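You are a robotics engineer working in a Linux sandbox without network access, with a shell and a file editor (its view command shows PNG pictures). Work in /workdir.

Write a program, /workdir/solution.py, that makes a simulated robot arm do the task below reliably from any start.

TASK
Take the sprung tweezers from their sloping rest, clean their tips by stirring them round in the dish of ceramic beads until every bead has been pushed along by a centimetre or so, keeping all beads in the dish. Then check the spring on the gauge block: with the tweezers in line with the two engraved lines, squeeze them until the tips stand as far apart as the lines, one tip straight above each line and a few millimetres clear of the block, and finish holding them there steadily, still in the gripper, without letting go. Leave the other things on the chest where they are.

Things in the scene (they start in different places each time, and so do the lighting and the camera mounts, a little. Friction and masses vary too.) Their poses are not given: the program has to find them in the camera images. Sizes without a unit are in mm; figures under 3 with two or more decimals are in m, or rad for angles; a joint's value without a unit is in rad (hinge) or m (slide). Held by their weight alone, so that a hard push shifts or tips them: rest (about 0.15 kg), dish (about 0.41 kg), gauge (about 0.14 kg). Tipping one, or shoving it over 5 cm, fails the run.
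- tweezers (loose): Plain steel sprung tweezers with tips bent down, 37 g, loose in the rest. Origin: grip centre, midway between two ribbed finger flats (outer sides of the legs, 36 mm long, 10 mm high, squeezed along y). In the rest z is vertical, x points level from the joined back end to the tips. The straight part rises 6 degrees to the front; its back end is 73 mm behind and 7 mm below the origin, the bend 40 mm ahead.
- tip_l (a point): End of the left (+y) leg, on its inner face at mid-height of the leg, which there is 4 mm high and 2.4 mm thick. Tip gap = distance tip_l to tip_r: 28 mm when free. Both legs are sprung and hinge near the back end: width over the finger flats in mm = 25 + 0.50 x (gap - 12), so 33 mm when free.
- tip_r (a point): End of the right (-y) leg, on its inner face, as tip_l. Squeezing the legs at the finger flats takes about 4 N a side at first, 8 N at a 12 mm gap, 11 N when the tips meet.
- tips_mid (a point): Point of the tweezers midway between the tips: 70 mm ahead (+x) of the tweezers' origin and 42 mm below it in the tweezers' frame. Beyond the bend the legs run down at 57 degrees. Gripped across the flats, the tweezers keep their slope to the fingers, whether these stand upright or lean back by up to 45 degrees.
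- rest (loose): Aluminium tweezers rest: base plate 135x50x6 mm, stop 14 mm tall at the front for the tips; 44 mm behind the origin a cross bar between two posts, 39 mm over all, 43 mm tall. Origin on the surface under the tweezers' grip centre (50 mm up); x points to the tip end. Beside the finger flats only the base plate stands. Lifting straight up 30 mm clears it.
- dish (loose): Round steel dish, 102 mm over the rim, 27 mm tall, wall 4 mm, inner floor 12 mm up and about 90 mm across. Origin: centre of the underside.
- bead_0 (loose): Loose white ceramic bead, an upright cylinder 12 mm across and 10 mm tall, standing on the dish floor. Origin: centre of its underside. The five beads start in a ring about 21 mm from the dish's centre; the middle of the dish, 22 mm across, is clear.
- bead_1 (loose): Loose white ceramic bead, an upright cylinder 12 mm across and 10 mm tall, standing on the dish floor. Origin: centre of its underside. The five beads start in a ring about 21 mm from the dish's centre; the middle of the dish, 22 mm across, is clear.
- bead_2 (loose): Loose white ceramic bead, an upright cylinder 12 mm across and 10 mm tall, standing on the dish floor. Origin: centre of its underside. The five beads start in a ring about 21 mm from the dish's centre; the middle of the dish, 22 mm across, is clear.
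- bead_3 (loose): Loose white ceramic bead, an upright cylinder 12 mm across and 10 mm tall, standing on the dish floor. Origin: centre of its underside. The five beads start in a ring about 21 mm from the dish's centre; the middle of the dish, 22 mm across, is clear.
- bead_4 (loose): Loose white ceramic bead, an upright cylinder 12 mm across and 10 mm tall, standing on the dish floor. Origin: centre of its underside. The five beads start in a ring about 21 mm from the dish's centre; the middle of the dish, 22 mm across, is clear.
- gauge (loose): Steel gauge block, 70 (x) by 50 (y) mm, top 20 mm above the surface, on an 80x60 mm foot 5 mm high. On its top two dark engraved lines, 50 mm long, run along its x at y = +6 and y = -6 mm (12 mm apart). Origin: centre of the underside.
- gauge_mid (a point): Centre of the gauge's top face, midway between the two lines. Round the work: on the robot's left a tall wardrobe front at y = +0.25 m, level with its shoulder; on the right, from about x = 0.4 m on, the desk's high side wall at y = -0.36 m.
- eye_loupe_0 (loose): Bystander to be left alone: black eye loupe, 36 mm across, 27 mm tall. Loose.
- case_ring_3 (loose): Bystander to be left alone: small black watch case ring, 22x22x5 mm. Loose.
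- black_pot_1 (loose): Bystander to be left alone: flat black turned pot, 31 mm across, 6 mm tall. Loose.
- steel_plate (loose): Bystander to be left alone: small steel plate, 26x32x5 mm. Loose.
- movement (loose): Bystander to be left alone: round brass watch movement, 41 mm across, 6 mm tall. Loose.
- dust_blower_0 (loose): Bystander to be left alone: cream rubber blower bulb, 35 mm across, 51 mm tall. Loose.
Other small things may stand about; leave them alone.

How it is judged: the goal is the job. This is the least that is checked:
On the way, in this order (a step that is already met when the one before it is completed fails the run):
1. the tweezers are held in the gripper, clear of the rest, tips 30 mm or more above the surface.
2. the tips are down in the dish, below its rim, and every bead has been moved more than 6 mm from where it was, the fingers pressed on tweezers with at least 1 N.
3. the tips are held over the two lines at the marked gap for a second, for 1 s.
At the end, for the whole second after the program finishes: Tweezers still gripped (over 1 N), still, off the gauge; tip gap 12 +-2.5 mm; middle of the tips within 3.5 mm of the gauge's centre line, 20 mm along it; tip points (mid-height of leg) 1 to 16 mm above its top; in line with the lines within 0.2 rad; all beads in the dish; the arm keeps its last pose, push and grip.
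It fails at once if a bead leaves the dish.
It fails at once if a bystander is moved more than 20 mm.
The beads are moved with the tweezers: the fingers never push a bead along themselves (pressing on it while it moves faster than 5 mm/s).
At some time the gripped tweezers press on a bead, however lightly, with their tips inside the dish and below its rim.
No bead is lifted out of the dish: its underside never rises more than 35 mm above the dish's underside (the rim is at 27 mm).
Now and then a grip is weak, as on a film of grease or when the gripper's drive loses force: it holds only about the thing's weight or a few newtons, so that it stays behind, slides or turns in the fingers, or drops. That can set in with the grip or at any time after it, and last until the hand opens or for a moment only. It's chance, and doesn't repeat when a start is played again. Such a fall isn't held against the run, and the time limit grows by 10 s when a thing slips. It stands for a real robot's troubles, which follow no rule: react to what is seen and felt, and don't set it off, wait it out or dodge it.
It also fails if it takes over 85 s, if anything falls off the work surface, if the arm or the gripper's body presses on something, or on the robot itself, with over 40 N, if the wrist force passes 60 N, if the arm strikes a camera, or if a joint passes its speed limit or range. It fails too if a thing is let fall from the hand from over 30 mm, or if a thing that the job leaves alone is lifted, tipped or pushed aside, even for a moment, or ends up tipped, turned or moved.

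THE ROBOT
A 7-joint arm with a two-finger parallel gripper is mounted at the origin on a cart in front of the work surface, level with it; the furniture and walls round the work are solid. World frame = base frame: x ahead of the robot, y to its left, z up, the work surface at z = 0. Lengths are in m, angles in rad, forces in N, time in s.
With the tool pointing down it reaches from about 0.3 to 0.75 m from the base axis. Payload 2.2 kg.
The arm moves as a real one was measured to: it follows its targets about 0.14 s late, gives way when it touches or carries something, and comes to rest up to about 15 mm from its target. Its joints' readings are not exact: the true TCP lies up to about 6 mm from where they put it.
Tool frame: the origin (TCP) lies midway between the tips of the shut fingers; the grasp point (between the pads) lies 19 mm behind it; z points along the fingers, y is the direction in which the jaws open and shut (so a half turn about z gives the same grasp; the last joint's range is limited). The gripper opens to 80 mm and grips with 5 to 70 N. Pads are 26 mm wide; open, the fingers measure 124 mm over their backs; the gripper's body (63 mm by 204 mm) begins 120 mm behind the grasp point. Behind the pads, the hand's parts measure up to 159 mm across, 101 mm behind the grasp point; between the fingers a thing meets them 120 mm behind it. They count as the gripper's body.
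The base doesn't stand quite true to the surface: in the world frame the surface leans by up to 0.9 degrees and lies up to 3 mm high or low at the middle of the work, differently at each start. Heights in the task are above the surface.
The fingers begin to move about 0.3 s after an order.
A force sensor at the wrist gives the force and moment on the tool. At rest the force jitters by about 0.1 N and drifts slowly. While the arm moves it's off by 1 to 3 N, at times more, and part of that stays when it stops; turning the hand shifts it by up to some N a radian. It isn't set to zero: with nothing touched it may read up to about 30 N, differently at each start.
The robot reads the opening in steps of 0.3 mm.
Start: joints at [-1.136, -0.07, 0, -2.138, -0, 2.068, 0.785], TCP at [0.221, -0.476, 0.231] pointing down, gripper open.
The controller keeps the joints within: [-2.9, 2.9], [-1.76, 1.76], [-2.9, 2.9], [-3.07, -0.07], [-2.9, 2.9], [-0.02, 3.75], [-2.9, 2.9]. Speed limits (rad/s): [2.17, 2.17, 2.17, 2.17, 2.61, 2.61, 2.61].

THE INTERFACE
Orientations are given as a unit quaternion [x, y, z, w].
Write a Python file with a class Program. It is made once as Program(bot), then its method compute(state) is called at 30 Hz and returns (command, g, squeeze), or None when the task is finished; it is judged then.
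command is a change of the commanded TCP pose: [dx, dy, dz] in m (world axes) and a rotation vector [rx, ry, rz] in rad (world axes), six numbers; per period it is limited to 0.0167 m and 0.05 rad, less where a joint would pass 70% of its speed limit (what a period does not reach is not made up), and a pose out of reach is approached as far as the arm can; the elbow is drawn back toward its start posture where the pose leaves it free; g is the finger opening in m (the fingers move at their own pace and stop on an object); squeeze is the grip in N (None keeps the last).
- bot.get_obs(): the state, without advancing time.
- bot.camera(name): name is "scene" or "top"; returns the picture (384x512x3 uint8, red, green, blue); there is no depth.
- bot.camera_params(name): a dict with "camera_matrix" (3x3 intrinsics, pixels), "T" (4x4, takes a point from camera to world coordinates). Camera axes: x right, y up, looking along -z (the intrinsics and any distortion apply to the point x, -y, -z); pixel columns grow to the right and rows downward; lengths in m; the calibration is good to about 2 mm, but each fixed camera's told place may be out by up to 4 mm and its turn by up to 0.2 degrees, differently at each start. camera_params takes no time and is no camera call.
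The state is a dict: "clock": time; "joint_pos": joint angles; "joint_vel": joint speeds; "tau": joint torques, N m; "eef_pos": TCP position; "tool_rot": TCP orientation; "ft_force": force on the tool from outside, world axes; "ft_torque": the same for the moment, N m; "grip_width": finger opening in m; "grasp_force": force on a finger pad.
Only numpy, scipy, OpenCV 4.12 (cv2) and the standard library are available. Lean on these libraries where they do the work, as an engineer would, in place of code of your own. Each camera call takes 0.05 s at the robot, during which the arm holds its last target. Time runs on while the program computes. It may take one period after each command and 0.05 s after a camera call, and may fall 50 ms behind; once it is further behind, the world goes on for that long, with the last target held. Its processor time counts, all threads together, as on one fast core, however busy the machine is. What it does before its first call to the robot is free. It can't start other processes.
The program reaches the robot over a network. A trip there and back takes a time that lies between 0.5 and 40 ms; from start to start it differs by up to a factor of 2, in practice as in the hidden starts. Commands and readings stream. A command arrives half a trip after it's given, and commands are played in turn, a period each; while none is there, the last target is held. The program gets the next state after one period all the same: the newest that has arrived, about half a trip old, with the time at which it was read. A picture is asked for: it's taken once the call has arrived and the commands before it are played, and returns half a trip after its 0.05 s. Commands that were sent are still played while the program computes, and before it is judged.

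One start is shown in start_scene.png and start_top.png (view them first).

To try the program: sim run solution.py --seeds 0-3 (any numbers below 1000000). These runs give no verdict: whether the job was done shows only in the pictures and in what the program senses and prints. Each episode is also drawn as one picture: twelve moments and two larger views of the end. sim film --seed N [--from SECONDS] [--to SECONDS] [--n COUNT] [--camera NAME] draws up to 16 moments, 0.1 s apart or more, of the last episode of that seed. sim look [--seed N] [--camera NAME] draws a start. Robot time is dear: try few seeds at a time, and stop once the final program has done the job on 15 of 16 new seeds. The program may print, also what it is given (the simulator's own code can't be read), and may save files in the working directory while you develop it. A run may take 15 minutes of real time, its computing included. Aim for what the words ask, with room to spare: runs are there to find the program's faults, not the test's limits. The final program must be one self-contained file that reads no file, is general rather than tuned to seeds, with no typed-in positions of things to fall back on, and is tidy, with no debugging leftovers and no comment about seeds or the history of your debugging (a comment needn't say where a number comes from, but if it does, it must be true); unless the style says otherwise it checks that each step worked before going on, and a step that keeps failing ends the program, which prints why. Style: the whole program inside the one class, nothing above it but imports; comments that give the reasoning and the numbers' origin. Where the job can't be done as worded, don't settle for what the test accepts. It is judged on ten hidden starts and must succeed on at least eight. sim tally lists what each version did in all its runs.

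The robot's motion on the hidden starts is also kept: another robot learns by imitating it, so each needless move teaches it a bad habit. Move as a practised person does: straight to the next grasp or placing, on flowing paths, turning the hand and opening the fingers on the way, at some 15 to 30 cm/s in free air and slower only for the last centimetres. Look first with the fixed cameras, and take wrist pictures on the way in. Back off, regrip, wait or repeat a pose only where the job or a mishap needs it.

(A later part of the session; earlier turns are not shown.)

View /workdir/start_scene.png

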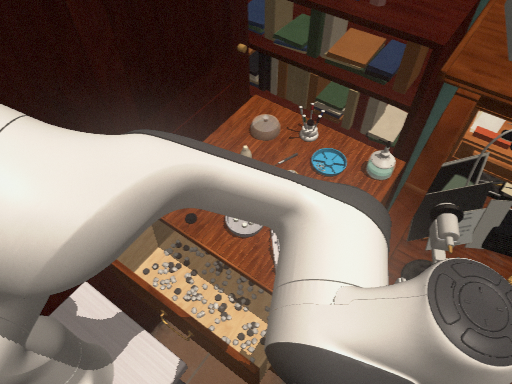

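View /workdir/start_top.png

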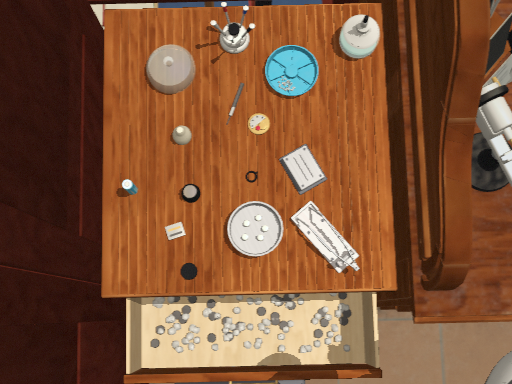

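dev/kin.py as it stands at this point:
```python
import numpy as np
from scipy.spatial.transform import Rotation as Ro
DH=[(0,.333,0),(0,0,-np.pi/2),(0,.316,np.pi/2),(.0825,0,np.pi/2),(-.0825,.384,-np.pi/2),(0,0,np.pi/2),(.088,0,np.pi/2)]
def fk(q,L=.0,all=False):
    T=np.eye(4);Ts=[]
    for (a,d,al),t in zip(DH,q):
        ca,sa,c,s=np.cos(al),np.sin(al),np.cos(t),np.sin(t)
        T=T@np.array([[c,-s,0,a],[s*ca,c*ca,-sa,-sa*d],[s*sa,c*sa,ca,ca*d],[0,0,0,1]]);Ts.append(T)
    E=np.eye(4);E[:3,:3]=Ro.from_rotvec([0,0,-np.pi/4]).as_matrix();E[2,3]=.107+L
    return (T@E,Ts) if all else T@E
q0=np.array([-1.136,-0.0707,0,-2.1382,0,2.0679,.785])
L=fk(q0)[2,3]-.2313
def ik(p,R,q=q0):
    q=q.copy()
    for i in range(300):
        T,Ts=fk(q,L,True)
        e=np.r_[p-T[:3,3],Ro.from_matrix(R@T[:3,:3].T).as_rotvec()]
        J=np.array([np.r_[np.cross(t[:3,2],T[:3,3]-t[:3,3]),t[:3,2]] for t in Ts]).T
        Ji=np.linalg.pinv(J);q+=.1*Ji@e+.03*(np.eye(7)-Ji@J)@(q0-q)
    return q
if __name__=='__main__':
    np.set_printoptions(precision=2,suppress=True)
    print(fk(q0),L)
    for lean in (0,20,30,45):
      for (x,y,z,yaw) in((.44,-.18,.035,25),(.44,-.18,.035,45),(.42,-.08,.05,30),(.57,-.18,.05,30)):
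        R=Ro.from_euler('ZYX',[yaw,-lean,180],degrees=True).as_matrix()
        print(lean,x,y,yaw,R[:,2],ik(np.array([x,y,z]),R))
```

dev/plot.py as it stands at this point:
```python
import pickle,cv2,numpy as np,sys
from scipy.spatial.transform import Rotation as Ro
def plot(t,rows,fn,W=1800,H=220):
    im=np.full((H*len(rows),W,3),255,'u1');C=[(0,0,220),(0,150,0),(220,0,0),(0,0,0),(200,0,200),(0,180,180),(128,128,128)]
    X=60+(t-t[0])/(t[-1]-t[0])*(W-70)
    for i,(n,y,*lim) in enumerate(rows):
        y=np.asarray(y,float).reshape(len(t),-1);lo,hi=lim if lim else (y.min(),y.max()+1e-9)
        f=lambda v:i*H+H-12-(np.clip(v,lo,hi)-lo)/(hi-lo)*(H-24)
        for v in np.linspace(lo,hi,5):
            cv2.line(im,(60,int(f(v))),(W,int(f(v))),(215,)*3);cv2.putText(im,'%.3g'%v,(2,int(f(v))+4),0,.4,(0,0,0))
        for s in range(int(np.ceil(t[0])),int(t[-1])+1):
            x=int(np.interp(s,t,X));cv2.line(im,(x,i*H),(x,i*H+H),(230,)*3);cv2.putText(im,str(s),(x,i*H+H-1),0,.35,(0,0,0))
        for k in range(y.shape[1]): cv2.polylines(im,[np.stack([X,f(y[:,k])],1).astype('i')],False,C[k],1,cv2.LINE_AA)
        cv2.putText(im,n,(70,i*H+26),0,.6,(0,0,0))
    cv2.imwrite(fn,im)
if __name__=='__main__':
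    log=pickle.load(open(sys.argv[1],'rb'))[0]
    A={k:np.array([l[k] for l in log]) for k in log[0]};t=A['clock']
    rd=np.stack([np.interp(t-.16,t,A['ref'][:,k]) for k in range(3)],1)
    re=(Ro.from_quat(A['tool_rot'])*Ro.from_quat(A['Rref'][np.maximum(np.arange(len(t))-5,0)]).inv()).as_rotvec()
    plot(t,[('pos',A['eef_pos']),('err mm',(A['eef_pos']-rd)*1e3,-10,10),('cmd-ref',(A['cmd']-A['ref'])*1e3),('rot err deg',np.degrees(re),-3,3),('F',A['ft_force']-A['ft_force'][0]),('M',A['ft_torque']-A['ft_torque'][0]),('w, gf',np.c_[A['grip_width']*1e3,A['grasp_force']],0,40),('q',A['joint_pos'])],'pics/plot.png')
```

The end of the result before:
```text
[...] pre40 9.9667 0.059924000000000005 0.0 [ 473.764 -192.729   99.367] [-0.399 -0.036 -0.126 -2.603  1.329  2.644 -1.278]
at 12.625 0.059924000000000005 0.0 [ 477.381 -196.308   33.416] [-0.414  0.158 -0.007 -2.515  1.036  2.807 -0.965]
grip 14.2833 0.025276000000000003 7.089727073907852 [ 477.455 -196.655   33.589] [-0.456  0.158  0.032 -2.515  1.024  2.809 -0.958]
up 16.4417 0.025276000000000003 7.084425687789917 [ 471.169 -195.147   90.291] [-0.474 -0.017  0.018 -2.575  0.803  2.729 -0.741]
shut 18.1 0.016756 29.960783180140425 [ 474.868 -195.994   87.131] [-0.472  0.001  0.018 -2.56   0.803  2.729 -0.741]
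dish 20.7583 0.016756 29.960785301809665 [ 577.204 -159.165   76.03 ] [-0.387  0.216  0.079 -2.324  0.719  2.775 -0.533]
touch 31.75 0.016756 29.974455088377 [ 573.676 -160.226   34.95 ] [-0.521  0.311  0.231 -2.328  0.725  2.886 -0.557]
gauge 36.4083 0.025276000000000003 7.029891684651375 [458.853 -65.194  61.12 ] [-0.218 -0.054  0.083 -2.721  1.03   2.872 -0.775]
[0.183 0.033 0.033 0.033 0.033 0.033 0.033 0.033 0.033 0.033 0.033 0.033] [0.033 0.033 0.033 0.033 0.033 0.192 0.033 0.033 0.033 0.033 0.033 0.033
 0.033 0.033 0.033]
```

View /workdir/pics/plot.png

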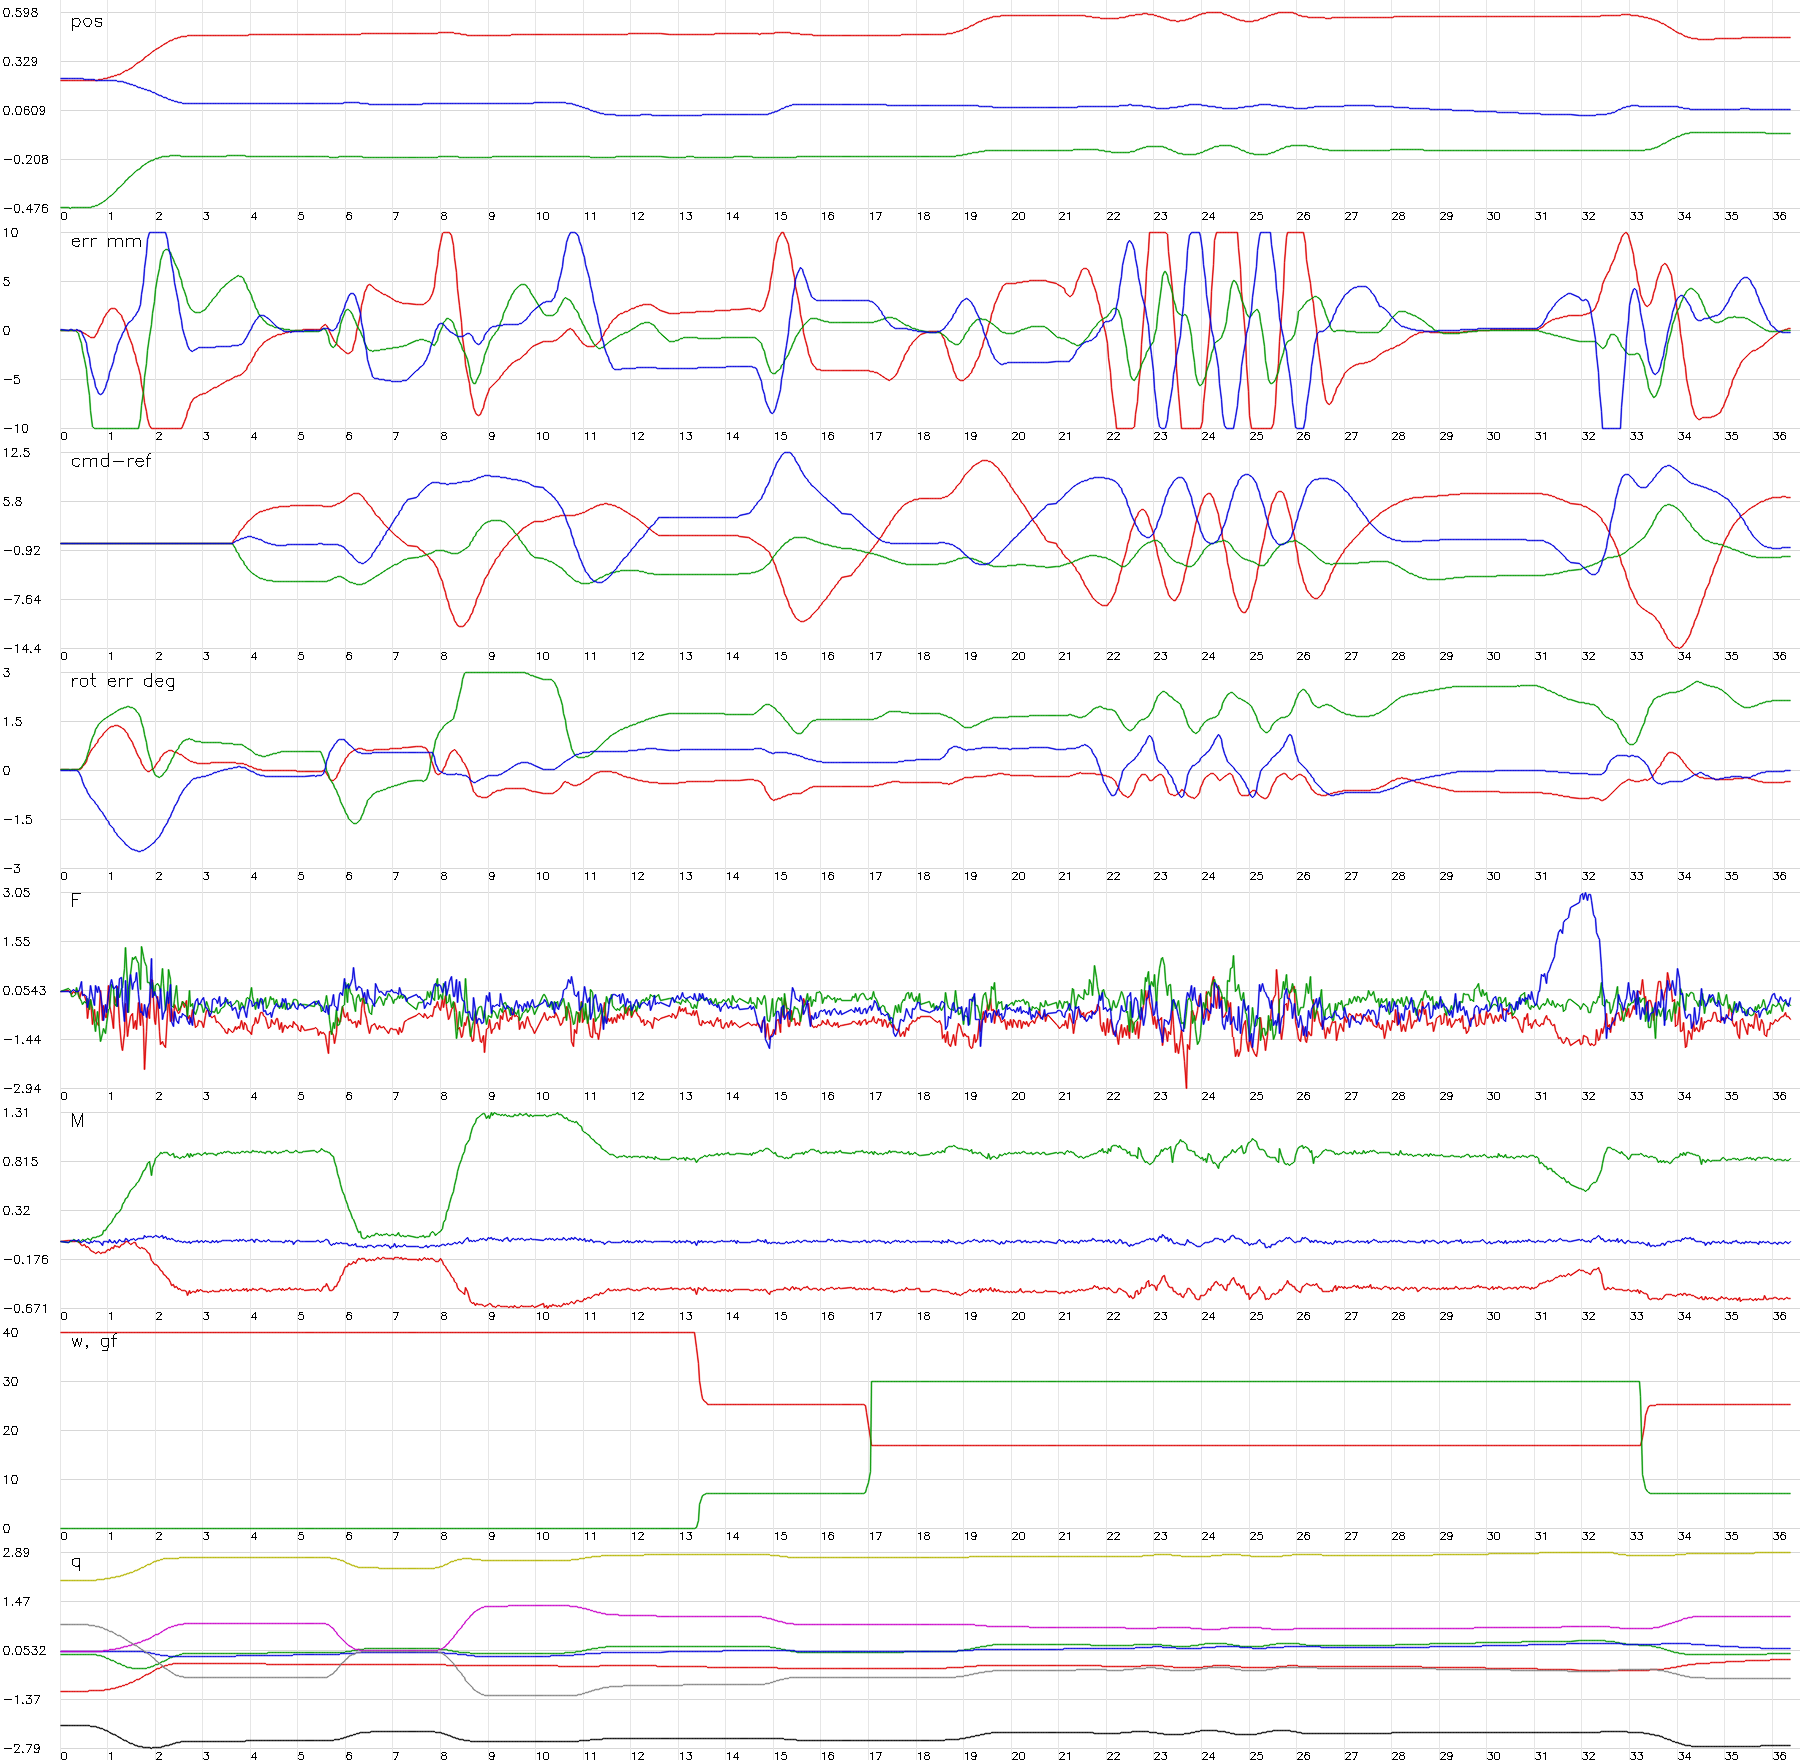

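```bash
cd /workdir; cat > dev/idn.py <<'E'
import sys;sys.path.insert(0,'dev')
from kin import *;from plot import plot
import pickle
np.set_printoptions(precision=4,suppress=True,linewidth=150)
log=pickle.load(open('log/e00.pkl','rb'))[0]
A={k:np.array([l[k] for l in log]) for k in log[0]};t=A['clock'];Q=A['joint_pos']
print(np.abs([fk(q,L)[:3,3]-p for q,p in zip(Q,A['eef_pos'])]).max(0),L)
def jac(q):
    T,Ts=fk(q,L,True)
    return T,np.array([np.r_[np.cross(t[:3,2],T[:3,3]-t[:3,3]),t[:3,2]] for t in Ts]).T
def rep(k):
    q=Q[0].copy();out=[];T=fk(q,L);p=T[:3,3];R=Ro.from_matrix(T[:3,:3]);cp=A['cmd'][0];cR=Ro.from_quat(A['Rref'][0])
    for i in range(len(t)):
        T,J=jac(q);p=T[:3,3]+A['cmd'][i]-cp;cp=A['cmd'][i];r=Ro.from_quat(A['Rref'][i]);R=r*cR.inv()*Ro.from_matrix(T[:3,:3]);cR=r
        q1=q.copy()
        for j in range(3):
            T,J=jac(q1);Ji=np.linalg.pinv(J)
            q1+=Ji@np.r_[p-T[:3,3],(R*Ro.from_matrix(T[:3,:3]).inv()).as_rotvec()]+(j==0)*k*(np.eye(7)-Ji@J)@(q0-q1)
        s=np.max(np.abs(q1-q)*30/(.7*np.array([2.17]*4+[2.61]*3)));q=q+(q1-q)/max(1,s);out.append(q)
    return np.array(out)
best=[]
for k in (.001,.002,.003,.004,.005,.007):
    C=rep(k);print(k,(C-Q).std(0));best.append(((C-Q)[:,2].std(),k))
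C=rep(min(best)[1])
Cd=np.stack([np.interp(t-.1,t,C[:,k]) for k in range(7)],1)
plot(t,[(f'j{j+1} err(mrad), vel*100',np.c_[(Cd-Q)[:,j]*1e3,A['joint_vel'][:,j]*100],-40,40) for j in range(7)],'pics/plot.png')
E
python3 dev/idn.py
```

View /workdir/pics/plot.png

```text
[0. 0. 0.] 0.20531664034075525
0.001 [0.063  0.054  0.0618 0.0527 0.0646 0.033  0.0774]
0.002 [0.1126 0.0549 0.108  0.0521 0.085  0.0349 0.0876]
0.003 [0.1477 0.0563 0.1411 0.052  0.1119 0.0385 0.1025]
0.004 [0.1699 0.0581 0.1619 0.0521 0.135  0.0416 0.1164]
0.005 [0.1847 0.0599 0.1757 0.0522 0.1537 0.0442 0.1283]
0.007 [0.2032 0.0635 0.1926 0.0524 0.1821 0.0481 0.1468]
```

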